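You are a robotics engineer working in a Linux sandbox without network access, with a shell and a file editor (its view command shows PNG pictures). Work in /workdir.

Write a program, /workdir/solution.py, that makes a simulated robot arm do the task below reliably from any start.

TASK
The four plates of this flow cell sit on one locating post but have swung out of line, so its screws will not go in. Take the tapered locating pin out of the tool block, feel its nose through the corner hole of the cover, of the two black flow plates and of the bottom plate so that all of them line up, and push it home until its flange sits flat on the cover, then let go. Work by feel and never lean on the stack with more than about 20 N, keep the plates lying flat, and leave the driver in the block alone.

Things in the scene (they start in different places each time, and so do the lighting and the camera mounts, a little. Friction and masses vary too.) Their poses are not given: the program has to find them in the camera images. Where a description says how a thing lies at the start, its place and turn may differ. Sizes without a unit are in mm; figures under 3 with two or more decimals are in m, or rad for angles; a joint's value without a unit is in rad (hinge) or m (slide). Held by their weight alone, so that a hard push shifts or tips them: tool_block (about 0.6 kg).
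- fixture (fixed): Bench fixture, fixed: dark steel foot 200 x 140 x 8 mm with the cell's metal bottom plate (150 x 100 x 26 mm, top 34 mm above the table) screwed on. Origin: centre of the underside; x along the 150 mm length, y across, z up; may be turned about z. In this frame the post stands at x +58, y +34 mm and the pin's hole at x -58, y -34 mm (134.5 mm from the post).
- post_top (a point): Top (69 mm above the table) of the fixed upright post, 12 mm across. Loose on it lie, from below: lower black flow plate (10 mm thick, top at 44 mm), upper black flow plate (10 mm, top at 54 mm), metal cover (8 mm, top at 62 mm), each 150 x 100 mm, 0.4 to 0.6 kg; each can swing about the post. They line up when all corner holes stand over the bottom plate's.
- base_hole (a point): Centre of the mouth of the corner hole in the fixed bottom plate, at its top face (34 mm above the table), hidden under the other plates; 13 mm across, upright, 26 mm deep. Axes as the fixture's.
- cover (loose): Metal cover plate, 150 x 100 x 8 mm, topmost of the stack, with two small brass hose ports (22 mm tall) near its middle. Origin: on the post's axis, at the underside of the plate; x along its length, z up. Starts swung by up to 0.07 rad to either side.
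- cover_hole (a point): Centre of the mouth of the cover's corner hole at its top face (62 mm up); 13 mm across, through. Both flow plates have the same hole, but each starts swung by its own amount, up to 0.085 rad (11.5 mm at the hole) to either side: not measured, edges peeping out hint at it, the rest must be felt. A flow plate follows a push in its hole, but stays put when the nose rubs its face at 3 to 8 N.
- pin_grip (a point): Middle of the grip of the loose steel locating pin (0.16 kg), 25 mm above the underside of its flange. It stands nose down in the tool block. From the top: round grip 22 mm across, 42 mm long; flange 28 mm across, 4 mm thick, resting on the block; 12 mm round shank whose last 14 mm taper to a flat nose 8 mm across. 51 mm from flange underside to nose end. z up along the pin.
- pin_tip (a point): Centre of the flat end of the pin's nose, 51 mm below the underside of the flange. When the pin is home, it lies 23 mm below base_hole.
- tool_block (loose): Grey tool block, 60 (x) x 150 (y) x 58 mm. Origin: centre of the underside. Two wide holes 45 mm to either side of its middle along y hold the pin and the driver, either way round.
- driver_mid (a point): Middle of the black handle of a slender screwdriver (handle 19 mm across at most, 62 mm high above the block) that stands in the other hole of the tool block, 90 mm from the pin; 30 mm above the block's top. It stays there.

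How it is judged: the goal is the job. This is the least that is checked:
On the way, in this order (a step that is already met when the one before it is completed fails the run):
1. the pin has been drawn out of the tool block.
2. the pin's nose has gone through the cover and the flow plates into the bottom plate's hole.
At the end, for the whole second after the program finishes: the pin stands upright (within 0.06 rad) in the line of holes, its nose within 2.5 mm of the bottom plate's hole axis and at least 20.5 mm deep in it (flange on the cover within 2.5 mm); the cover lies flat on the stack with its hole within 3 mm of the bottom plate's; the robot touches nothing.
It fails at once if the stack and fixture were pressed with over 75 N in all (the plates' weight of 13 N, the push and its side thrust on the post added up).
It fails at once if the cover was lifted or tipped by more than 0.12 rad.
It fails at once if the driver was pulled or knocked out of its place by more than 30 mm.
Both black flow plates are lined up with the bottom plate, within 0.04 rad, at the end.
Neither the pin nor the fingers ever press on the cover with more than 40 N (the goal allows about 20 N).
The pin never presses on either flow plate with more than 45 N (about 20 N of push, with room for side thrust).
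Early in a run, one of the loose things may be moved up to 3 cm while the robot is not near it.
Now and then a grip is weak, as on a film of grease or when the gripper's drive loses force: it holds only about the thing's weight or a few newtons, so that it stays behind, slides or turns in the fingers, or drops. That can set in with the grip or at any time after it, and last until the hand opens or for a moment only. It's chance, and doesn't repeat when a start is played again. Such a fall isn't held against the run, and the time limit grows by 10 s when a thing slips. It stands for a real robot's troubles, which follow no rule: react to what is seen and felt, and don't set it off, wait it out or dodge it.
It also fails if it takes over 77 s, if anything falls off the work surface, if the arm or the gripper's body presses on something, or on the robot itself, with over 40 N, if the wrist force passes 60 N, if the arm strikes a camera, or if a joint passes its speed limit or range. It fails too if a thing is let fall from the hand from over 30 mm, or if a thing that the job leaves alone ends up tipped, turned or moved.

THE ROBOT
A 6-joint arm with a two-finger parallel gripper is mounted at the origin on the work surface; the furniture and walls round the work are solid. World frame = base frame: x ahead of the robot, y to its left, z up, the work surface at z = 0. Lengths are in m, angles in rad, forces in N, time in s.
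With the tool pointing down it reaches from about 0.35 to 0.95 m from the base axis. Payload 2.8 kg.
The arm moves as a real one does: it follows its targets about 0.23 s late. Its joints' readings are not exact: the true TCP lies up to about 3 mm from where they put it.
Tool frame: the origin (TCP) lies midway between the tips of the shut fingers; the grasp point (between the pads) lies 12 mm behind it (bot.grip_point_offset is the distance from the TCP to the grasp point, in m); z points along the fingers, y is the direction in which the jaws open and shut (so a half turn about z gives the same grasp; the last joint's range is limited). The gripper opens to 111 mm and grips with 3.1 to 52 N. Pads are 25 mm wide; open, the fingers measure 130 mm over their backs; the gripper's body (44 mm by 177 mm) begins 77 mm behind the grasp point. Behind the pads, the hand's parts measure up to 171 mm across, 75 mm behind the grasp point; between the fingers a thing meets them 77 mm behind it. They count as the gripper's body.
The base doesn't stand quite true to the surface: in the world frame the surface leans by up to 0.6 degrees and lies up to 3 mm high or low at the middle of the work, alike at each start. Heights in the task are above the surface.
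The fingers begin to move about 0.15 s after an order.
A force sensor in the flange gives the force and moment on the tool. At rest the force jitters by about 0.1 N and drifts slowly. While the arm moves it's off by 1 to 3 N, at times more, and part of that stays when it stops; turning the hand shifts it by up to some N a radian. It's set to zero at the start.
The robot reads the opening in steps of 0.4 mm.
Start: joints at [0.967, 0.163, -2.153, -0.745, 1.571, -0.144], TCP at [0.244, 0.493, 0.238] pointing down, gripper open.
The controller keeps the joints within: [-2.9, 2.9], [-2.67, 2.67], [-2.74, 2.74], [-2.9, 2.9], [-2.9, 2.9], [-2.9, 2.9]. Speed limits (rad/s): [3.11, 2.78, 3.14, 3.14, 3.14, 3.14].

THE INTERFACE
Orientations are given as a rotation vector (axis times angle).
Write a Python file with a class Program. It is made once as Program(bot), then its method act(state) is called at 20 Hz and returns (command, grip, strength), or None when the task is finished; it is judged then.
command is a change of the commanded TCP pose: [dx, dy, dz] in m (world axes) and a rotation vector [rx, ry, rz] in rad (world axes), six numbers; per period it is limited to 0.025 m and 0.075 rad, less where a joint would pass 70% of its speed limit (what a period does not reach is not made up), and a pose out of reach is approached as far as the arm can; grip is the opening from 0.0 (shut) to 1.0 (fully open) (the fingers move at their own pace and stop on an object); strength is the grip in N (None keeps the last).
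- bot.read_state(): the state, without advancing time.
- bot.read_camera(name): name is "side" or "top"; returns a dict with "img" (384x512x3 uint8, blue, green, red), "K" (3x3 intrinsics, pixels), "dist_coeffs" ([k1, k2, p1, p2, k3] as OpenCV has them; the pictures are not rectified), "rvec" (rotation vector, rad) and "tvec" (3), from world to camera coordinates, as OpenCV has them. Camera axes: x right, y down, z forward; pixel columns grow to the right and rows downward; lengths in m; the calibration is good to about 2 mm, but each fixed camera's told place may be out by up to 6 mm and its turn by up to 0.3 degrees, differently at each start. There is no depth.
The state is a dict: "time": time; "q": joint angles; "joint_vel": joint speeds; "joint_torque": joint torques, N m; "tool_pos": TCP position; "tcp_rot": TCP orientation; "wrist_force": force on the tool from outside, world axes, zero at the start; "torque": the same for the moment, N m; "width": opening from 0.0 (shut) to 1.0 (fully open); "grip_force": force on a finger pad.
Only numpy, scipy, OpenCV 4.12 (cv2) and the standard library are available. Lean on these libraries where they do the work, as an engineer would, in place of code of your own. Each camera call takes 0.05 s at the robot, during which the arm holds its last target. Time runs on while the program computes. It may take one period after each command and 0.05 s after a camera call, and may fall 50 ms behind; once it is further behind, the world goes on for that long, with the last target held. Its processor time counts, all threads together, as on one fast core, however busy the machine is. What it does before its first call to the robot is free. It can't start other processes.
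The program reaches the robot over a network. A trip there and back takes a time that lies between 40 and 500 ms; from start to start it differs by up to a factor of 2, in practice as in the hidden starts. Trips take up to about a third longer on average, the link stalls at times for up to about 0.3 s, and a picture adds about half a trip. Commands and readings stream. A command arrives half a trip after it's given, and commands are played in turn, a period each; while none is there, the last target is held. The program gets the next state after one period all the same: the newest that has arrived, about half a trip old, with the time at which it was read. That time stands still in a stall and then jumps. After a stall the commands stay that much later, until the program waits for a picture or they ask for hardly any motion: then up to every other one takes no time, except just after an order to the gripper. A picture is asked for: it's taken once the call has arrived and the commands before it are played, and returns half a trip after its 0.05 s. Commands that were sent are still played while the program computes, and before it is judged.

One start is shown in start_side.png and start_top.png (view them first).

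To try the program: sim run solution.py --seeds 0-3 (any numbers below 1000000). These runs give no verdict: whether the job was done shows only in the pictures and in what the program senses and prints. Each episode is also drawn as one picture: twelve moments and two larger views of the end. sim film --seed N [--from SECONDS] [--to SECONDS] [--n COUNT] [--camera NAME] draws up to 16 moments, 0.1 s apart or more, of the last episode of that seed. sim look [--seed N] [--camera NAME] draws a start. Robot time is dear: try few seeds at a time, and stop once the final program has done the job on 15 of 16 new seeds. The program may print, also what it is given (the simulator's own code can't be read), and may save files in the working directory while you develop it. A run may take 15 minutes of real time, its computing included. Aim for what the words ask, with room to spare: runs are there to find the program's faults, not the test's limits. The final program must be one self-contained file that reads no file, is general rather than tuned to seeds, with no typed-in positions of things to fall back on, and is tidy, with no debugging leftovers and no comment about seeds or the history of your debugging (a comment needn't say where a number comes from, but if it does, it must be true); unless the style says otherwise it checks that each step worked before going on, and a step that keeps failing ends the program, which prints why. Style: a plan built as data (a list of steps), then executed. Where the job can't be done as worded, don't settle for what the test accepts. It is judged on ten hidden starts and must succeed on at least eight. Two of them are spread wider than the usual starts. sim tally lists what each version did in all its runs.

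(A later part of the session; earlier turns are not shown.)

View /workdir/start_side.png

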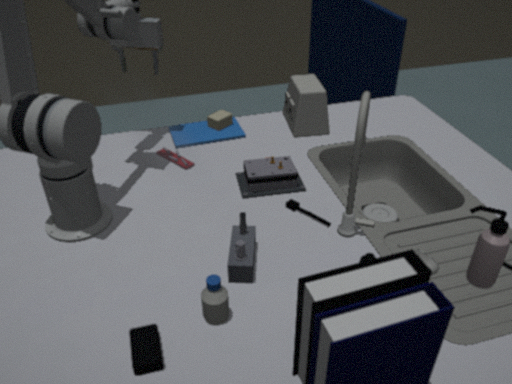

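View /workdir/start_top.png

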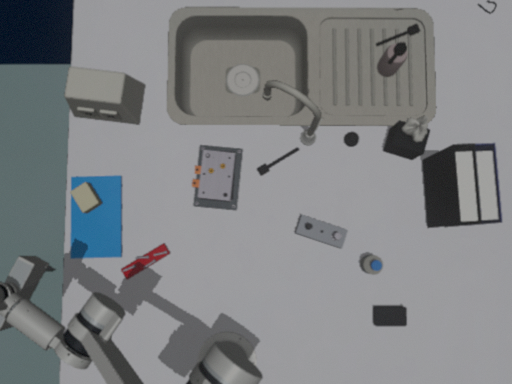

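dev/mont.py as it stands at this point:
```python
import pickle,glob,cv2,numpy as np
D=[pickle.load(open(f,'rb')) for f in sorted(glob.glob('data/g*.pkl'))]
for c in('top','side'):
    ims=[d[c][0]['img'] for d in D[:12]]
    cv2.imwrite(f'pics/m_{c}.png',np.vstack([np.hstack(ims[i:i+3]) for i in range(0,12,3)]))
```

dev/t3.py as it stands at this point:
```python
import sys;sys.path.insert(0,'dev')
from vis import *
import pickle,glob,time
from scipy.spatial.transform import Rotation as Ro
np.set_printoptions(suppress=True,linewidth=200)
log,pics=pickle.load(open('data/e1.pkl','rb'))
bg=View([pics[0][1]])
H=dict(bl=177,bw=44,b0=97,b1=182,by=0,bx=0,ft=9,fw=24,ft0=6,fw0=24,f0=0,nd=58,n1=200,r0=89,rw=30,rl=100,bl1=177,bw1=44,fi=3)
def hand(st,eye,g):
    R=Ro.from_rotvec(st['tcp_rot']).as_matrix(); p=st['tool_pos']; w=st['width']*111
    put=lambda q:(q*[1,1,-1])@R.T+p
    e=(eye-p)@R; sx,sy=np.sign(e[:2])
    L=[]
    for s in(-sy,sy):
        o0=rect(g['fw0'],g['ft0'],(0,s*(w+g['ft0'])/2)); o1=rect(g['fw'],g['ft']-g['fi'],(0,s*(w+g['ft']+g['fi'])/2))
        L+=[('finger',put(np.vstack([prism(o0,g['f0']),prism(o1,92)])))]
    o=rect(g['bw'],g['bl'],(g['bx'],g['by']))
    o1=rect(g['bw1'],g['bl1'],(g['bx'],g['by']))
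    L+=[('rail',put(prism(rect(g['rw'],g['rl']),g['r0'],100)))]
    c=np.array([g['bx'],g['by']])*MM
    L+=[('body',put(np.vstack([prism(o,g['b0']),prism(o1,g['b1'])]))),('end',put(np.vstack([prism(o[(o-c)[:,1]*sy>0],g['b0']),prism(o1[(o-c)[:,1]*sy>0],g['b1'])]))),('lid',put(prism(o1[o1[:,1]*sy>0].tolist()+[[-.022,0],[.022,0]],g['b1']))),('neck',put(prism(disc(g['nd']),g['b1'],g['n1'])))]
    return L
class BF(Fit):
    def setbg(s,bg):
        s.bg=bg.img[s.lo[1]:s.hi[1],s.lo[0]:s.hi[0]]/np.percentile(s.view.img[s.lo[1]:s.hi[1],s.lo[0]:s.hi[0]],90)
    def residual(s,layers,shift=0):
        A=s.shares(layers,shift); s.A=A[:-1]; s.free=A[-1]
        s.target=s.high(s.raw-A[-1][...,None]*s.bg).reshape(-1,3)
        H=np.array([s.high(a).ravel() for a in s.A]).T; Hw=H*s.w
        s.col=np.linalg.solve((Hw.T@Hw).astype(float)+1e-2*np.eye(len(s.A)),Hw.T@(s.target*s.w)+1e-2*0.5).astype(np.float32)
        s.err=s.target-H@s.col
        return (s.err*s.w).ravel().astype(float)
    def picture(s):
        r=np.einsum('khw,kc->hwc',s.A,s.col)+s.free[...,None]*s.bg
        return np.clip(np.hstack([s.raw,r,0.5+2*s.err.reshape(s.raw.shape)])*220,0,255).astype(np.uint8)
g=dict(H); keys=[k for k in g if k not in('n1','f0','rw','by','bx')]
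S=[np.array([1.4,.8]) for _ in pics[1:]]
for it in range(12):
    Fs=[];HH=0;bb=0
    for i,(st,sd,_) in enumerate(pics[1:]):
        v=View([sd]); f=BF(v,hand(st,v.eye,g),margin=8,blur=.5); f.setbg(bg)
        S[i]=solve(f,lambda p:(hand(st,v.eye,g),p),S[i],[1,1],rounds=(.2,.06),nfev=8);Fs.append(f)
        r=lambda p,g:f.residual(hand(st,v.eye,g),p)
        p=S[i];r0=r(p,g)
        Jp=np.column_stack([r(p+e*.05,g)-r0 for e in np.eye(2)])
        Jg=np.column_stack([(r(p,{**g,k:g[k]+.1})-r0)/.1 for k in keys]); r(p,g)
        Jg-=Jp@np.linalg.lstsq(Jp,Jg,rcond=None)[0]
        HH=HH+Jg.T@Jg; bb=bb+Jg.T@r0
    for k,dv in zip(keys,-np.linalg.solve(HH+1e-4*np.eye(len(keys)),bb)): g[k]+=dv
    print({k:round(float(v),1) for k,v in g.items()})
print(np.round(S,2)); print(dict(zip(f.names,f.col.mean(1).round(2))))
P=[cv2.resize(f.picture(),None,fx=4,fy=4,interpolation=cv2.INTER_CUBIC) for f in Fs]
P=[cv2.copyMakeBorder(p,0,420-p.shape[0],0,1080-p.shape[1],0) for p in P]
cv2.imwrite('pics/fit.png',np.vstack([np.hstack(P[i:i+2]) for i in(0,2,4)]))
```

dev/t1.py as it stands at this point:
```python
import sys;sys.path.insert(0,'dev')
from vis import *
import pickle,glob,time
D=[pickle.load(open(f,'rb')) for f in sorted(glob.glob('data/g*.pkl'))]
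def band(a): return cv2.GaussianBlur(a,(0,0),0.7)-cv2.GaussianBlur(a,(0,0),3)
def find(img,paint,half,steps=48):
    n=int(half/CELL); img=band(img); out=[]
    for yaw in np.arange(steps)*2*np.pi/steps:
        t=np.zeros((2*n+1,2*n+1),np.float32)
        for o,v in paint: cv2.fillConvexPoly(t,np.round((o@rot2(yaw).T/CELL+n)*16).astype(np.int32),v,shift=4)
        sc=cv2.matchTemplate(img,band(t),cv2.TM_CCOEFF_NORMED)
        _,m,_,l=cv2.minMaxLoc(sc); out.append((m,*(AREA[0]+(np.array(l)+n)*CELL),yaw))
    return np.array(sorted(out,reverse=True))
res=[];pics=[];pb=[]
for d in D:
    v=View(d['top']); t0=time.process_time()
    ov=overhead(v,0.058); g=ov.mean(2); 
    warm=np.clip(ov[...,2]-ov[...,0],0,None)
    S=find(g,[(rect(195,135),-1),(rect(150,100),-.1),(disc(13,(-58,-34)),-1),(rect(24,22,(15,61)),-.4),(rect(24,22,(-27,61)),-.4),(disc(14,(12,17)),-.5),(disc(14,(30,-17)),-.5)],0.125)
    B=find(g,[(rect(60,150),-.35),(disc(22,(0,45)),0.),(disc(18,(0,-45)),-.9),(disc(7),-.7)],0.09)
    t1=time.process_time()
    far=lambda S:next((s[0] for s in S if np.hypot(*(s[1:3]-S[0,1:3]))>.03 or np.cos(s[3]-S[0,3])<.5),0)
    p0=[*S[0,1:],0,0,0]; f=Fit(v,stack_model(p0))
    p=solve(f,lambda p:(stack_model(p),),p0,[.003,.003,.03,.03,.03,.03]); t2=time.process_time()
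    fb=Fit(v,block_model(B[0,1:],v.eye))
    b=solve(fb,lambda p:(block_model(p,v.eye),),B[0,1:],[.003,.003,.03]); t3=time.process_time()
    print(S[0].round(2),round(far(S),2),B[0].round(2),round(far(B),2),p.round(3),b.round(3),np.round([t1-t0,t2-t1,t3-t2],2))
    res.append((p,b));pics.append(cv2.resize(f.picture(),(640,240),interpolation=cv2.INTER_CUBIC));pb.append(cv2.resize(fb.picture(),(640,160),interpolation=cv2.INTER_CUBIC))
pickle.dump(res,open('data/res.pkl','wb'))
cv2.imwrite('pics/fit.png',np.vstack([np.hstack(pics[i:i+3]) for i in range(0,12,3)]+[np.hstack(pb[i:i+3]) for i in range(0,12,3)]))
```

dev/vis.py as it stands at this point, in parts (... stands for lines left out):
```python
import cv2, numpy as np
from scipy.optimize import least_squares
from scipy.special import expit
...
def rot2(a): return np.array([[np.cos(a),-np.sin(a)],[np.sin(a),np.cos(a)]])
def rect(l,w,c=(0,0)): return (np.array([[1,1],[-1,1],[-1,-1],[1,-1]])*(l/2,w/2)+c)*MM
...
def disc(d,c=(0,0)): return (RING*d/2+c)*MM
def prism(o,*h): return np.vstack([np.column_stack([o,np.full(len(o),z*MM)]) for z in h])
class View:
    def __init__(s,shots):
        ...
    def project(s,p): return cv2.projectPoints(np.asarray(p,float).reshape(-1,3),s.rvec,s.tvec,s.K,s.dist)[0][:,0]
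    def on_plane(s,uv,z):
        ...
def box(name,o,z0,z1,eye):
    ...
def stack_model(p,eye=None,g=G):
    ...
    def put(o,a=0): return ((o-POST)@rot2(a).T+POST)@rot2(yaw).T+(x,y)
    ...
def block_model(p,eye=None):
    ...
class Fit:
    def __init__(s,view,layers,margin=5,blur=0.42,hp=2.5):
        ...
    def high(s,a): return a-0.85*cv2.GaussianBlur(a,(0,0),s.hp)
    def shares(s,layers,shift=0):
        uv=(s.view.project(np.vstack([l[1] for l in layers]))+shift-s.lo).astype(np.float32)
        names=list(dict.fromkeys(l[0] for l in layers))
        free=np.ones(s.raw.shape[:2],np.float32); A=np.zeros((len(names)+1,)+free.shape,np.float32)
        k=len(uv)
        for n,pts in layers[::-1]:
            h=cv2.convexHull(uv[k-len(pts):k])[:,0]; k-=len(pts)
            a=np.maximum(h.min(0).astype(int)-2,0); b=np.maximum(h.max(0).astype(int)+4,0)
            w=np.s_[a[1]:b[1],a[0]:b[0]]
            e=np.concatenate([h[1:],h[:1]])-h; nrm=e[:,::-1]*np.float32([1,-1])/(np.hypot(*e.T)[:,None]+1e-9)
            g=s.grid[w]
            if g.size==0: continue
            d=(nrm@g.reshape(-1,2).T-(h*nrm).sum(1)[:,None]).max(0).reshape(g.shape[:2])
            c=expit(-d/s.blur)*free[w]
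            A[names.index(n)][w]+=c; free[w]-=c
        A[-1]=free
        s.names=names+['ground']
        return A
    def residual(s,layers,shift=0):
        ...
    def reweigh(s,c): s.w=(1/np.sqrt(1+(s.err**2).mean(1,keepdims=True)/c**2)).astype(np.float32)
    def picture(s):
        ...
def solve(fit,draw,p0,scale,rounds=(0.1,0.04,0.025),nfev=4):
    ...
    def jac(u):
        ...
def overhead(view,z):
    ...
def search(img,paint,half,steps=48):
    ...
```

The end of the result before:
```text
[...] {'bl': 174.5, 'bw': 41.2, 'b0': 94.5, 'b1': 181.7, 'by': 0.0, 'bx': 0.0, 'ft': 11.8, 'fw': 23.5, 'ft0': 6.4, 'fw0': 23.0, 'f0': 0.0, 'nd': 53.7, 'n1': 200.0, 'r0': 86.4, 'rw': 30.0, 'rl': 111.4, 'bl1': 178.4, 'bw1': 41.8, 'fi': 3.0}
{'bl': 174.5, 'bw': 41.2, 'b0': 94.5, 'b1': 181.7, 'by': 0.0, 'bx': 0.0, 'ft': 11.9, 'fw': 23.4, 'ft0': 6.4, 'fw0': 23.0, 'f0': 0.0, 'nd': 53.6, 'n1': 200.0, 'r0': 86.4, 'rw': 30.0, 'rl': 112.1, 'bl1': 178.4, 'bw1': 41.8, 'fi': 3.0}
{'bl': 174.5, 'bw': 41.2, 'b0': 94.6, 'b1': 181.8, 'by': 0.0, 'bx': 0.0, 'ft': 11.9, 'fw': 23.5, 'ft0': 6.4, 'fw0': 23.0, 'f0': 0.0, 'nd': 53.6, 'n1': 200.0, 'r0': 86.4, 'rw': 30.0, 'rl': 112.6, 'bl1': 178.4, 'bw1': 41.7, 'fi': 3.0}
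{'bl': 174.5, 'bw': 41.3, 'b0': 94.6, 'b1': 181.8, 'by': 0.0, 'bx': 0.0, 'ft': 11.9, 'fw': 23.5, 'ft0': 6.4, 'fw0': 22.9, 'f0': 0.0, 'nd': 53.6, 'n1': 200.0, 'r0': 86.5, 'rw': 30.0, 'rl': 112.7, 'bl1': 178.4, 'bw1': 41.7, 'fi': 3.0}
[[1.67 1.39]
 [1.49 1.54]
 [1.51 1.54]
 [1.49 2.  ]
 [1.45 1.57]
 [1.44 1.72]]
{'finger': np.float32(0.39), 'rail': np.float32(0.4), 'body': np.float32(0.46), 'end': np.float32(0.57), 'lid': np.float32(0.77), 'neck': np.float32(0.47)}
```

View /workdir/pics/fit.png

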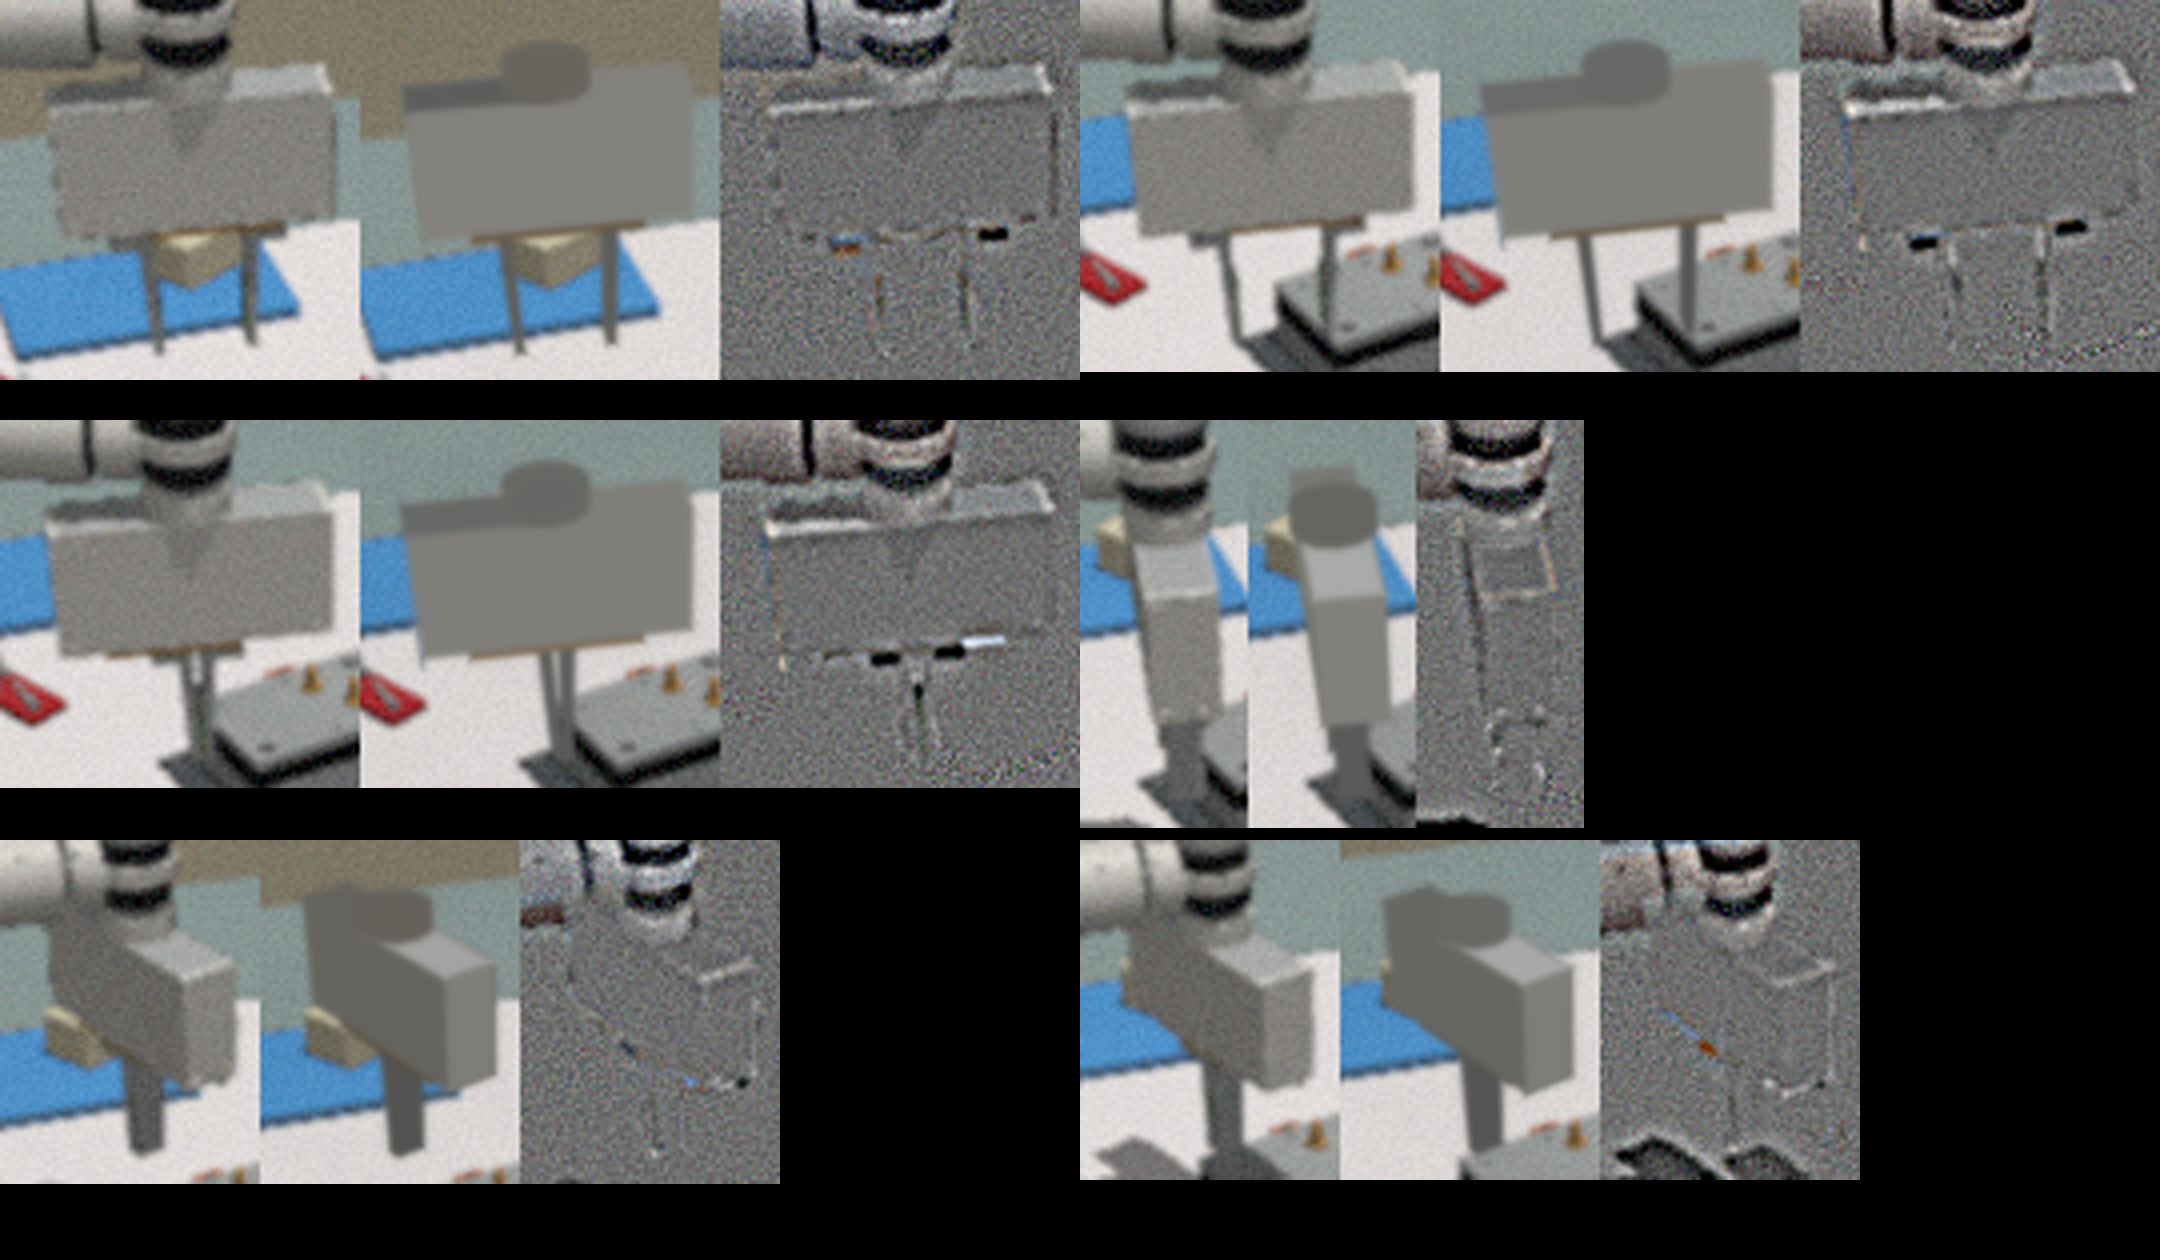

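```bash
cd /workdir; cat > solution.py <<'E'
"""Line up the plates of a flow cell with a tapered locating pin."""
from collections import namedtuple

import cv2
import numpy as np
from scipy.optimize import least_squares
from scipy.spatial.transform import Rotation
from scipy.special import expit

cv2.setNumThreads(1)

MM = 1e-3
DT = 0.05
UP = np.array([0.0, 0.0, 1.0])

# The parts
POST = np.array([58, 34]) * MM          # in the fixture's frame; the hole is at -POST
SWING_RADIUS = 2 * np.hypot(*POST)
COVER_TOP = 62 * MM
PIN_SEAT = np.array([0, 45]) * MM       # in the block's frame
PIN_TOP = 104 * MM                      # while the pin stands in the block
GRIP_LENGTH = 42 * MM
FLANGE = 4 * MM
SHANK = 51 * MM

# The hand
FULL_OPENING = 111 * MM
GRIP_FORCE = 50.0
TIP_GAP = 1 * MM                        # from the finger tips down to the pin's flange
NOSE_REACH = TIP_GAP + FLANGE + SHANK   # from the TCP down to the nose
SENSOR_TO_NOSE = 0.25
STIFFNESS = 12 / MM                     # N per m that the target leads a blocked hand, downwards
FLEX = 0.02 * MM                        # m per N that the joints' readings do not show


class StepFailed(Exception):
    """A step's check did not pass."""


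def require(condition, why):
    if not condition:
        raise StepFailed(why)


# ---------------------------------------------------------------- shapes
# A model is a list of (shade name, corner points of a convex solid), painted in order.

SHADES = {
    "foot": 0.35, "foot side": 0.25, "screw": 0.6, "base": 0.8, "base side": 0.35, "flow": 0.15,
    "tab": 0.6, "tab hole": 0.3, "cover": 0.85, "cover side": 0.45, "hole": 0.25, "bore": 0.4,
    "post": 0.85, "post side": 0.5, "port": 0.5, "port side": 0.4,
    "block": 0.6, "block side": 0.3, "block end": 0.3, "driver": 0.15,
    "flange": 0.7, "grip": 0.5, "pin top": 0.85, "shank": 0.5,
    "finger": 0.4, "rail": 0.4, "body": 0.5, "body end": 0.55, "lid": 0.75, "neck": 0.5,
    "table": 1.0,
}


def rot2(angle):
    return np.array([[np.cos(angle), -np.sin(angle)], [np.sin(angle), np.cos(angle)]])


def heading(angle):
    return np.array([np.cos(angle), np.sin(angle)])


SQUARE = np.array([[1, 1], [-1, 1], [-1, -1], [1, -1]]) / 2
CIRCLE = heading(np.arange(12) * np.pi / 6).T * 0.512


def rect(length, width, centre=(0, 0)):
    """Outline in m of a rectangle given in mm."""
    return (SQUARE * (length, width) + centre) * MM


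def disc(diameter, centre=(0, 0)):
    """Outline in m of a circle given in mm."""
    return (CIRCLE * diameter + centre) * MM


def prism(outline, *heights):
    """The outline's points at each of the heights, which are given in mm."""
    points = np.empty((len(heights), len(outline), 3))
    points[..., :2] = outline
    points[..., 2] = np.array(heights)[:, None] * MM
    return points.reshape(-1, 3)


def stack_model(pose):
    """pose: x, y and yaw of the fixture, then the swings of cover, upper and lower plate."""
    x, y, yaw, cover, upper, lower = pose

    def put(outline, swing=0.0):
        return ((outline - POST) @ rot2(swing).T + POST) @ rot2(yaw).T + (x, y)

    def slab(name, outline, bottom, top):
        return [(name + " side", prism(outline, bottom, top)), (name, prism(outline, top))]

    plate = rect(150, 100)
    model = slab("foot", put(rect(200, 140)), 0, 8)
    model += [("screw", prism(put(disc(11.5, c)), 10)) for c in SQUARE * (177, 118)]
    model += slab("base", put(plate), 8, 34)
    for swing, bottom, tab in ((lower, 34, -29.2), (upper, 44, 15.1)):
        model += [("tab", prism(put(rect(25, 26.6, (tab, 61.3)), swing), bottom + 5)),
                  ("tab hole", prism(put(disc(6.7, (tab, 67.7)), swing), bottom + 5)),
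                  ("flow", prism(put(plate, swing), bottom, bottom + 10))]
    model += slab("cover", put(plate, cover), 54, 62)
    model += [("hole", prism(put(disc(13, -POST / MM), cover), 62)),
              ("post side", prism(put(disc(14, POST / MM)), 62, 68)),
              ("post", prism(put(disc(11, POST / MM)), 69))]
    model += [("bore", prism(put(disc(6, c), cover), 62))
              for c in ((58, -34), (-58, 34), (0, 38), (0, -38))]
    for c in ((11.6, 17.4), (29.6, -16.3)):
        model += [("port", prism(put(disc(13.5, c), cover), 62, 67)),
                  ("port side", prism(put(disc(7, c), cover), 67, 84))]
    return model


def block_model(pose, eye):
    """pose: x, y and yaw of the block, with the pin at its +y end."""
    def put(outline):
        return outline @ rot2(pose[2]).T + pose[:2]

    outline = rect(60, 150)
    near = np.sign((eye[:2] - pose[:2]) @ rot2(pose[2])[:, 1])
    seat = PIN_SEAT / MM
    block = [("block side", prism(put(outline), 0, 58)),
             ("block end", prism(put(outline[outline[:, 1] * near > 0]), 0, 58)),
             ("block", prism(put(outline), 58)),
             ("bore", prism(put(disc(7)), 58))]
    pin = [("flange", prism(put(disc(28, seat)), 58, 62)),
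           ("grip", prism(put(disc(22, seat)), 62, 104)),
           ("pin top", prism(put(disc(22, seat)), 104))]
    driver = [("driver", prism(put(disc(17, -seat)), 58, 120))]
    return block + (driver + pin if near > 0 else pin + driver)


def hand_model(state, eye, pin=None):
    """The hand where the joints put it; pin: a held pin's (offset, slide, tilt), see held_point."""
    turn = Rotation.from_rotvec(state["tcp_rot"]).as_matrix()
    opening = state["width"] * FULL_OPENING / MM
    near = np.sign((eye - state["tool_pos"]) @ turn[:, 1])

    def finger(side):
        return [("finger", np.vstack([prism(rect(23, 6.4, (0, side * (opening + 6.4) / 2)), 0),
                                      prism(rect(23.5, 9, (0, side * (opening + 15) / 2)), -92)]))]

    below, above = rect(41.3, 174.5), rect(41.7, 178.4)
    end = below[:, 1] * near > 0
    model = finger(-near)
    if pin is not None:
        model += [(name, held_point(points, pin)) for name, points in (
            ("shank", np.vstack([prism(disc(8), 56), prism(disc(12), 42, 5)])),
            ("flange", prism(disc(28), 5, 1)),
            ("grip", prism(disc(22), 1, -41)))]
    model += finger(near)
    model += [("rail", prism(rect(30, 110), -86.5, -100)),
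              ("body", np.vstack([prism(below, -94.6), prism(above, -181.8)])),
              ("body end", np.vstack([prism(below[end], -94.6), prism(above[end], -181.8)])),
              ("lid", prism(rect(41.7, 89.2, (0, near * 44.6)), -181.8)),
              ("neck", prism(disc(54), -181.8, -200))]
    return [(name, points @ turn.T + state["tool_pos"]) for name, points in model]


def held_point(points, pin):
    """Tool coordinates of points of a pin that lies off across the pads, has slid, or has turned."""
    offset, slide, tilt = pin
    pivot = np.array([0, 0, -12 * MM])
    return Rotation.from_rotvec([0, tilt, 0]).apply(points - pivot + (0, 0, slide)) + pivot + (offset, 0, 0)


# ---------------------------------------------------------------- vision

class View:
    """The mean of a few pictures from one camera."""

    def __init__(self, shots):
        self.image = np.mean([shot["img"] for shot in shots], axis=0, dtype=np.float32)
        self.K, self.dist, self.rvec, self.tvec = (
            np.array(shots[0][key], float) for key in ("K", "dist_coeffs", "rvec", "tvec"))
        self.turn = cv2.Rodrigues(self.rvec)[0]
        self.eye = -self.turn.T @ self.tvec.ravel()

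    def project(self, points):
        points = np.asarray(points, float).reshape(-1, 3)
        return cv2.projectPoints(points, self.rvec, self.tvec, self.K, self.dist)[0][:, 0]

    def on_plane(self, pixel, height):
        """The point at this height that is seen at this pixel."""
        normal = cv2.undistortPoints(np.reshape(pixel, (1, 1, 2)), self.K, self.dist).ravel()
        ray = np.append(normal, 1) @ self.turn
        return self.eye + ray * (height - self.eye[2]) / ray[2]


class Match:
    """Fits a painted model to a patch of a picture; the colours are solved for on the way.

    draw(parameters) gives the model and its shift in pixels. What the model leaves
    uncovered is plain table, or else the same patch of the backdrop, an earlier view.
    """
    EDGE_BLUR = 0.48
    SHADE_PRIOR = 0.1

    def __init__(self, view, draw, start, backdrop=None, margin=6):
        self.view, self.draw, self.found = view, draw, np.array(start, float)
        model, shift = draw(self.found)
        pixels = view.project(np.vstack([points for _, points in model])) + shift
        size = view.image.shape[1::-1]
        self.corner = np.clip(pixels.min(0) - margin, 0, size).astype(int)
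        far = np.clip(pixels.max(0) + margin + 1, 0, size).astype(int)
        require(min(far - self.corner) > 2 * margin, "the thing looked for is out of the picture")
        window = np.s_[self.corner[1]:far[1], self.corner[0]:far[0]]
        white = np.percentile(view.image[window], 90)
        self.patch = view.image[window] / white
        self.backdrop = 0 * self.patch if backdrop is None else backdrop.image[window] / white
        self.names = sorted({name for name, _ in model}) + ["table"] * (backdrop is None)
        self.shades = np.array([[SHADES[name]] for name in self.names], np.float32)
        self.grid = np.dstack(np.indices(self.patch.shape[:2], np.float32)[::-1])
        self.weight = np.ones((self.patch.size // 3, 1), np.float32)

    @staticmethod
    def sharpen(image):
        """Keeps the edges and damps the broad shading of lights and shadows."""
        return image - 0.85 * cv2.GaussianBlur(image, (13, 13), 2.5)

    def paint(self, parameters):
        """Each shade's share of each pixel; the last layer is the share left uncovered."""
        model, shift = self.draw(parameters)
        pixels = self.view.project(np.vstack([points for _, points in model])) + shift - self.corner
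        pieces = np.split(pixels.astype(np.float32), np.cumsum([len(points) for _, points in model]))
        shares = np.zeros((len(self.names) + 1, *self.patch.shape[:2]), np.float32)
        free = shares[-1]
        free[:] = 1
        for (name, _), piece in list(zip(model, pieces))[::-1]:
            hull = cv2.convexHull(piece)[:, 0]
            x, y, width, height = cv2.boundingRect(hull)
            box = np.s_[max(y - 2, 0):max(y + height + 3, 0), max(x - 2, 0):max(x + width + 3, 0)]
            edges = np.concatenate([hull[1:], hull[:1]]) - hull
            normals = edges[:, ::-1] * np.float32([1, -1]) / (np.hypot(*edges.T)[:, None] + 1e-9)
            outside = (normals @ self.grid[box].reshape(-1, 2).T - (hull * normals).sum(1)[:, None]).max(0)
            share = expit(-outside / self.EDGE_BLUR).reshape(free[box].shape) * free[box]
            shares[self.names.index(name)][box] += share
            free[box] -= share
        if self.names[-1] == "table":
            shares[-2] = free
        return shares

    def compare(self, free, sharp_shares):
        """What is left of each pixel's colour once the best colours are painted."""
        target = self.sharpen(self.patch - free[..., None] * self.backdrop).reshape(-1, 3)
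        basis = sharp_shares.reshape(len(self.names), -1).T
        weighted = basis * self.weight
        self.colours = np.linalg.solve(
            weighted.T @ weighted + self.SHADE_PRIOR * np.eye(len(self.names), dtype=np.float32),
            weighted.T @ (target * self.weight) + self.SHADE_PRIOR * self.shades)
        return target - basis @ self.colours

    def errors(self, parameters):
        shares = self.paint(parameters)
        return self.compare(shares[-1], np.array([self.sharpen(share) for share in shares[:-1]]))

    @staticmethod
    def cost(errors):
        return np.log1p(np.einsum("ij,ij->i", errors, errors) / (3 * 0.06 ** 2)).sum()

    def slide(self, reach):
        """Tries whole-pixel shifts, which are the first two parameters, and keeps the best."""
        shares = self.paint(self.found)
        sharp = np.array([self.sharpen(share) for share in shares[:-1]])
        steps = range(-reach, reach + 1, 2)
        self.found[:2] += min(((u, v) for u in steps for v in steps), key=lambda s: self.cost(
            self.compare(np.roll(shares[-1], s, (1, 0)), np.roll(sharp, s, (2, 1)))))
        return self

    def refine(self, scale, tolerances=(0.15, 0.05)):
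        """Reweighted least squares; scale is each parameter's change for about a pixel."""
        scale, step = np.array(scale, float), np.zeros(len(scale))
        cache = {}

        def residual(step):
            key = step.tobytes()
            if key not in cache:
                cache[key] = (self.errors(self.found + step * scale) * self.weight).ravel().astype(float)
            return cache[key]

        def jacobian(step):
            return np.column_stack([residual(step + 0.05 * e) - residual(step) for e in np.eye(len(step))]) / 0.05

        for tolerance in tolerances:
            errors = self.errors(self.found + step * scale)
            self.weight = (1 + (errors ** 2).mean(1, keepdims=True) / tolerance ** 2) ** -0.5
            cache.clear()
            step = least_squares(residual, step, jacobian, method="lm", x_scale=1.0, ftol=2e-3, max_nfev=5).x
        self.found = self.found + step * scale
        return self.found


class Overhead:
    """The top view redrawn as a map of the arm's working area, to search for things in."""
    CELL = 4 * MM
    AREA = np.array([[0.16, -0.55], [0.88, 0.55]])

    def __init__(self, view, height):
        x, y = np.meshgrid(*(np.arange(low, high, self.CELL) for low, high in self.AREA.T))
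        coarse = np.dstack([x, y, np.full_like(x, height)])[1::3, 1::3]
        pixels = view.project(coarse).reshape(*coarse.shape[:2], 2).astype(np.float32)
        image = cv2.remap(view.image, cv2.resize(pixels, None, fx=3, fy=3), None, cv2.INTER_LINEAR,
                          borderMode=cv2.BORDER_REPLICATE)
        self.grey = self.band(image.mean(2))
        self.warmth = self.band(np.maximum(image[..., 2] - image[..., 0], 0))

    @staticmethod
    def band(image):
        return cv2.GaussianBlur(image, (0, 0), 0.7) - cv2.GaussianBlur(image, (0, 0), 3)

    def search(self, patterns, radius):
        """Best score and (x, y, yaw) for patterns: pairs of a map and its (outline, value) list."""
        half = int(radius / self.CELL)
        best = []
        for yaw in np.linspace(-np.pi, np.pi, 48, endpoint=False):
            score = 0
            for image, shapes in patterns:
                template = np.zeros((2 * half + 1,) * 2, np.float32)
                for outline, value in shapes:
                    corners = np.round((outline @ rot2(yaw).T / self.CELL + half) * 16).astype(np.int32)
                    cv2.fillConvexPoly(template, corners, value, shift=4)
                score += cv2.matchTemplate(image, self.band(template), cv2.TM_CCOEFF_NORMED) / len(patterns)
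            _, top, _, cell = cv2.minMaxLoc(score)
            best.append((top, *(self.AREA[0] + np.add(cell, half) * self.CELL), yaw))
        top, *pose = max(best)
        return top, np.array(pose)


def find_stack(top, side):
    """The stack's pose by the top camera, and the shift with which the side camera sees it."""
    area = Overhead(top, COVER_TOP)
    warm = [rect(25, 22, (15, 61)), rect(25, 22, (-29, 61)), disc(14, (12, 17)), disc(14, (30, -16))]
    score, pose = area.search(
        [(area.grey, [(rect(195, 135), -1), (rect(150, 100), -0.1), (disc(13, -POST / MM), -1)]),
         (area.warmth, [(outline, 1) for outline in warm])], 0.125)
    require(score > 0.35, "the stack is not to be seen")
    pose = Match(top, lambda p: (stack_model(p), 0), [*pose, 0, 0, 0]).refine(
        [3 * MM, 3 * MM, 0.03, 0.03, 0.03, 0.03], (0.3, 0.12, 0.05))
    model = stack_model(pose)
    shift = Match(side, lambda s: (model, s), [0, 0], margin=13).slide(8).refine([1, 1])
    return pose, shift


def find_block(top):
    """The block's pose by the top camera, or None if it isn't there with the pin in it."""
    area = Overhead(top, 70 * MM)
    score, pose = area.search([(area.grey, [
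        (rect(58, 148), -0.35), (disc(22, PIN_SEAT / MM), 0), (disc(18, -PIN_SEAT / MM), -0.9),
        (disc(7), -0.7)])], 0.09)
    require(score > 0.4, "the tool block is not to be seen")
    return Match(top, lambda p: (block_model(p, top.eye), 0), pose).refine([3 * MM, 3 * MM, 0.04])


def sight_pin(side, block, shift):
    """The pixel at which the side camera sees the top of the pin in the block."""
    def draw(p):
        return block_model(np.array([*block[:2], p[2]]), side.eye), p[:2]

    *shift, yaw = Match(side, draw, [*shift, block[2]], margin=8).slide(2).refine([1, 1, 0.04])
    return side.project([*(block[:2] + rot2(yaw) @ PIN_SEAT), PIN_TOP])[0] + shift
E
cat > dev/t4.py <<'E'
import sys;sys.path.insert(0,'.')
import solution as S
from solution import *
import pickle,glob,time
np.set_printoptions(suppress=True,linewidth=200,precision=3)
D=[pickle.load(open(f,'rb')) for f in sorted(glob.glob('data/g*.pkl'))]
M=[]
o=Match.refine
def rf(s,*a): r=o(s,*a);M.append(s);return r
Match.refine=rf
os_=Overhead.search
def se(s,*a): r=os_(s,*a);print('%.2f'%r[0],end=' ');return r
Overhead.search=se
def pic(m,sz=(480,160)):
    sh=m.paint(m.found); e=m.errors(m.found).reshape(m.patch.shape)
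    r=np.einsum('khw,kc->hwc',sh[:-1],m.colours)+sh[-1][...,None]*m.backdrop
    return cv2.resize(np.clip(np.hstack([m.patch,r,.5+2*e])*220,0,255).astype(np.uint8),sz,interpolation=cv2.INTER_CUBIC)
if __name__=='__main__':
  rows=[]
  for d in D:
    M.clear(); top,side=View(d['top'][:1]),View(d['side'][:2]); t0=time.process_time()
    p,sh=find_stack(top,side); t1=time.process_time()
    b=find_block(top); t2=time.process_time()
    px=sight_pin(side,b,sh); t3=time.process_time()
    print(p,sh,b,'dshift',px-side.project([*(b[:2]+rot2(b[2])@PIN_SEAT),PIN_TOP])[0]-sh,'dyaw %.3f'%(M[-1].found[2]-b[2]),np.diff([t0,t1,t2,t3]).round(2))
    rows.append(np.hstack([pic(m,(600,150)) for m in M[1:]]))
  cv2.imwrite('pics/fit.png',np.vstack(rows))
E
export OMP_NUM_THREADS=1; python3 dev/t4.py
```

View /workdir/pics/fit.png

```text
0.80 0.65 [ 0.531  0.068  0.268 -0.003  0.002 -0.017] [3.646 3.737] [ 0.463 -0.169 -3.102] dshift [1.506 1.099] dyaw -0.004 [0.89 0.14 0.08]
0.71 0.90 [ 0.513  0.093 -0.293 -0.05  -0.06   0.058] [-2.059  1.874] [ 0.415 -0.186 -3.158] dshift [-0.255 -0.087] dyaw -0.013 [0.69 0.15 0.1 ]
0.71 0.66 [ 0.621  0.086 -0.245  0.013 -0.031 -0.064] [-1.433  0.004] [ 0.489 -0.219  2.959] dshift [ 0.26  -0.229] dyaw -0.004 [0.68 0.15 0.06]
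0.72 0.79 [ 0.553  0.131  0.052  0.06   0.037 -0.049] [1.27  2.171] [ 0.49  -0.129 -0.179] dshift [-0.12  -1.823] dyaw -0.008 [0.81 0.22 0.1 ]
0.70 0.62 [ 0.524  0.222 -0.132  0.043 -0.006 -0.06 ] [-1.39  -0.134] [ 0.462 -0.252 -0.621] dshift [0.659 0.301] dyaw 0.022 [0.74 0.14 0.09]
0.79 0.80 [ 0.537  0.043 -0.256 -0.02   0.03  -0.036] [1.209 1.927] [ 0.493 -0.269  0.124] dshift [1.581 0.363] dyaw -0.003 [0.67 0.13 0.08]
0.74 0.81 [ 0.557  0.214 -0.069  0.034  0.079 -0.022] [1.405 0.051] [ 0.414 -0.173 -3.056] dshift [-1.032 -1.782] dyaw -0.036 [0.6  0.14 0.08]
0.69 0.71 [ 0.589  0.217 -0.16   0.004 -0.019  0.067] [-2.102  2.085] [ 0.397 -0.287 -2.833] dshift [-1.521 -1.293] dyaw -0.010 [0.56 0.13 0.09]
0.75 0.77 [ 0.62   0.059  0.17  -0.006 -0.011 -0.007] [1.573 2.094] [ 0.362 -0.275  2.764] dshift [0.544 0.438] dyaw 0.013 [0.62 0.17 0.07]
0.72 0.52 [ 0.49   0.035  0.166  0.038 -0.062  0.085] [-4.515  1.686] [ 0.454 -0.15   0.102] dshift [ 0.764 -0.568] dyaw -0.020 [0.73 0.13 0.09]
0.73 0.55 [ 0.549  0.13  -0.212  0.06  -0.022  0.065] [-1.17   0.424] [ 0.53 -0.19  0.24] dshift [ 0.387 -0.666] dyaw -0.004 [0.7  0.14 0.1 ]
0.73 0.66 [ 0.605  0.05  -0.284  0.04   0.027 -0.052] [ 2.33  -1.232] [ 0.39  -0.198 -0.201] dshift [ 0.967 -0.155] dyaw 0.007 [0.68 0.13 0.09]
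0.74 0.58 [ 0.592  0.053 -0.197 -0.006  0.035 -0.048] [-2.251  1.9  ] [ 0.535 -0.27  -0.613] dshift [ 0.307 -0.07 ] dyaw 0.018 [0.76 0.15 0.09]
0.69 0.73 [ 0.565  0.213 -0.143 -0.018  0.067 -0.073] [-2.105  2.073] [ 0.529 -0.255 -3.038] dshift [-0.369 -0.403] dyaw -0.018 [0.7  0.14 0.09]
```

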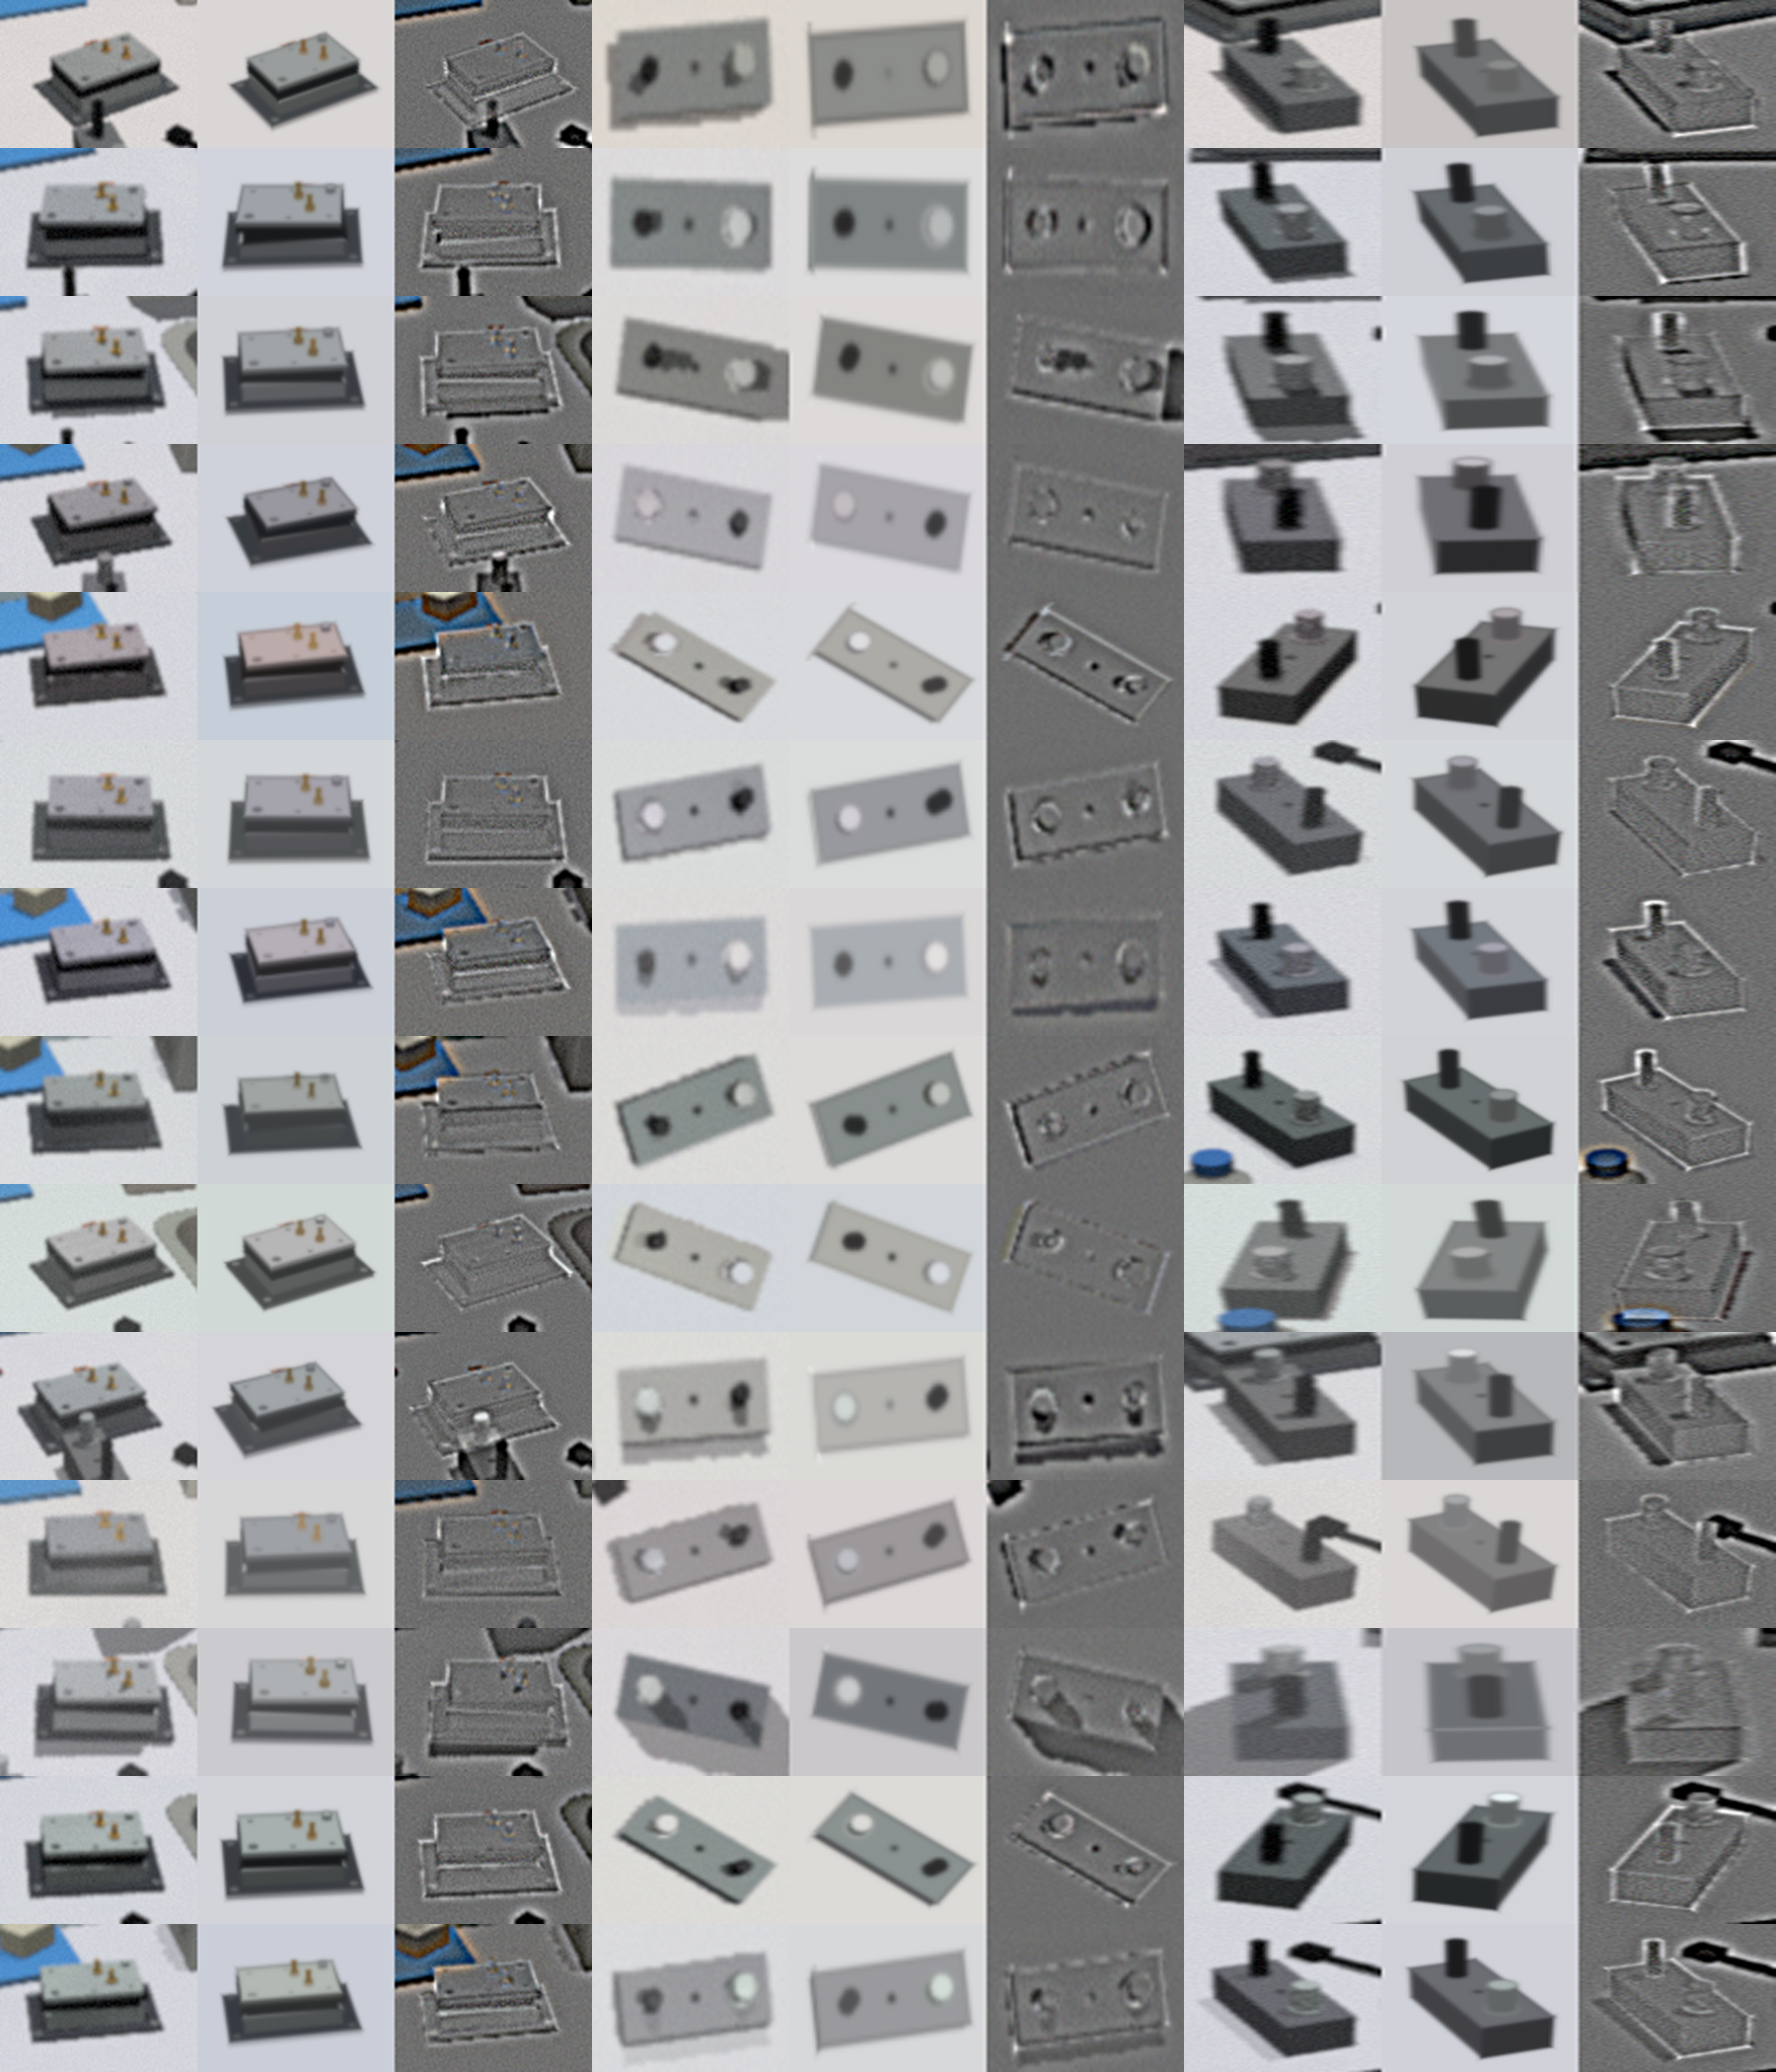

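```bash
cd /workdir; python3 - <<'E'
s=open('solution.py').read()
s=s.replace("share = expit(-outside / self.EDGE_BLUR).reshape(free[box].shape) * free[box]","share = np.maximum(free[box] - expit(outside / self.EDGE_BLUR).reshape(free[box].shape), 0)")
s=s.replace("""                score += cv2.matchTemplate(image, self.band(template), cv2.TM_CCOEFF_NORMED) / len(patterns)
""","""                template = self.band(template)
                near = cv2.dilate(np.float32(np.abs(template) > 0.1 * np.abs(template).max()), None)
                energy = cv2.matchTemplate(image ** 2, near, cv2.TM_CCORR) + near.sum()
                score += (cv2.matchTemplate(image, template * near, cv2.TM_CCORR)
                          / np.sqrt(energy * np.sum(template ** 2 * near)) / len(patterns))
""")
s=s.replace("        top, *pose = max(best)\n","        top, *pose = max(best)\n        self.best=sorted(best,reverse=True)\n")
open('solution.py','w').write(s)
s=open('dev/t4.py').read()
s=s.replace("print('%.2f'%r[0],end=' ')","B=np.array(s.best);print('%.2f/%.2f'%(r[0],next((b[0] for b in B if np.hypot(*(b[1:3]-B[0,1:3]))>.03 or np.cos(b[3]-B[0,3])<.5),0)),end=' ')")
s=s.replace("np.diff([t0","[round(float(m.cost(m.errors(m.found)))) for m in M],np.diff([t0")
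open('dev/t4.py','w').write(s)
E
export OMP_NUM_THREADS=1; python3 dev/t4.py;  sed -i 's/^g=dict(G); g.update.*/g=dict(p1x=11.6,p1y=17.4,p2x=29.6,p2y=-16.3,pr=6.7,ux=15.1,lx=-29.2,tw=25,ty=74.6,thy=67.7,sx=88.5,sy=59,sr=5.8,tr=3.35,blur=.48); keys=list(g)/; s/p\[3:\]=0/pass/; s/res.pkl/res2.pkl/; s/^for i in(7,13).*//; s/^pickle.dump.*//' dev/t2.py; sed -i 's|c=expit(-d/s.blur)\*free\[w\]|c=np.maximum(free[w]-expit(d/s.blur),0)|' dev/vis.py; python3 dev/t2.py | sed -n 5p; python3 dev/t3.py | tail -8
```

```text
0.80/0.49 0.64/0.54 [ 0.531  0.068  0.265 -0.001  0.033 -0.003] [3.597 3.252] [ 0.463 -0.17  -3.095] dshift [1.358 0.936] dyaw -0.003 [686, 2970, 650, 2479] [0.85 0.16 0.08]
0.71/0.44 0.90/0.52 [ 0.513  0.094 -0.293 -0.049 -0.067  0.06 ] [-2.072  1.315] [ 0.415 -0.185 -3.157] dshift [-0.205 -0.068] dyaw -0.011 [679, 1926, 275, 1915] [0.82 0.16 0.08]
0.72/0.40 0.66/0.56 [ 0.621  0.087 -0.244  0.009 -0.037 -0.066] [-1.439 -0.287] [ 0.49  -0.219  2.958] dshift [ 0.133 -0.083] dyaw -0.003 [1233, 2368, 534, 1717] [0.83 0.17 0.06]
0.72/0.43 0.83/0.48 [ 0.553  0.131  0.052  0.059  0.026 -0.044] [1.186 1.663] [ 0.491 -0.13  -0.181] dshift [-0.15  -1.055] dyaw -0.007 [715, 2809, 98, 1509] [0.83 0.15 0.09]
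0.71/0.39 0.62/0.48 [ 0.524  0.222 -0.131  0.042 -0.022 -0.064] [-1.242 -0.528] [ 0.462 -0.253 -0.617] dshift [0.358 0.515] dyaw 0.010 [614, 2071, 351, 634] [0.8  0.18 0.07]
0.80/0.45 0.80/0.53 [ 0.537  0.043 -0.255 -0.02   0.028 -0.041] [0.932 1.194] [ 0.494 -0.27   0.121] dshift [1.435 1.124] dyaw 0.004 [579, 978, 186, 1275] [0.71 0.16 0.1 ]
0.75/0.42 0.80/0.53 [ 0.557  0.214 -0.07   0.036  0.08  -0.022] [ 1.384 -0.144] [ 0.415 -0.173 -3.057] dshift [-0.828 -1.578] dyaw -0.029 [554, 2378, 293, 948] [0.88 0.17 0.07]
0.70/0.39 0.71/0.52 [ 0.589  0.218 -0.161  0.005 -0.021  0.068] [-2.142  0.396] [ 0.397 -0.288 -2.833] dshift [-0.861  0.332] dyaw -0.009 [595, 2203, 229, 1464] [0.74 0.15 0.09]
0.76/0.49 0.76/0.51 [ 0.62   0.059  0.169 -0.008 -0.012 -0.012] [1.512 2.09 ] [ 0.362 -0.275  2.764] dshift [0.101 0.465] dyaw 0.006 [872, 2191, 183, 1062] [0.65 0.16 0.07]
0.73/0.45 0.54/0.53 [ 0.49   0.035  0.165  0.038 -0.034  0.091] [-4.608  1.298] [ 0.36   0.4   -3.114] dshift [0.454 2.247] dyaw 0.017 [844, 2368, 940, 1509] [0.88 0.16 0.04]
0.73/0.41 0.77/0.50 [ 0.549  0.129 -0.211  0.058 -0.02   0.067] [-1.209 -0.657] [ 0.53  -0.19   0.239] dshift [0.259 0.197] dyaw 0.002 [360, 1120, 562, 1034] [0.77 0.17 0.06]
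0.74/0.43 0.71/0.49 [ 0.605  0.051 -0.285  0.041  0.026 -0.046] [ 2.334 -1.305] [ 0.39  -0.198 -0.202] dshift [ 0.862 -0.146] dyaw 0.009 [1833, 2347, 875, 1016] [0.8  0.15 0.06]
0.75/0.46 0.58/0.49 [ 0.592  0.054 -0.197 -0.006  0.034 -0.049] [-2.389  1.544] [ 0.535 -0.271 -0.611] dshift [0.212 0.286] dyaw 0.013 [606, 1449, 266, 1450] [0.81 0.16 0.07]
0.70/0.38 0.73/0.50 [ 0.565  0.213 -0.143 -0.016  0.071 -0.077] [-2.182  1.421] [ 0.53  -0.255 -3.041] dshift [-0.312  0.061] dyaw -0.011 [387, 2156, 290, 1717] [0.69 0.16 0.06]
{'p1x': 11.86, 'p1y': 17.69, 'p2x': 29.93, 'p2y': -16.02, 'pr': 7.05, 'ux': 14.82, 'lx': -29.26, 'tw': 25.53, 'ty': 74.3, 'thy': 67.36, 'sx': 88.45, 'sy': 58.88, 'sr': 5.73, 'tr': 3.12, 'blur': 0.46}
{'bl': 175.7, 'bw': 43.0, 'b0': 94.4, 'b1': 182.0, 'by': 0.0, 'bx': 0.0, 'ft': 12.0, 'fw': 23.6, 'ft0': 6.2, 'fw0': 23.7, 'f0': 0.0, 'nd': 53.3, 'n1': 200.0, 'r0': 86.2, 'rw': 30.0, 'rl': 107.7, 'bl1': 178.4, 'bw1': 43.4, 'fi': 2.5}
[[1.66 1.29]
 [1.41 1.44]
 [1.42 1.46]
 [1.59 2.17]
 [1.54 1.69]
 [1.54 1.89]]
{'finger': np.float32(0.38), 'rail': np.float32(0.21), 'body': np.float32(0.45), 'end': np.float32(0.56), 'lid': np.float32(0.77), 'neck': np.float32(0.47)}
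```

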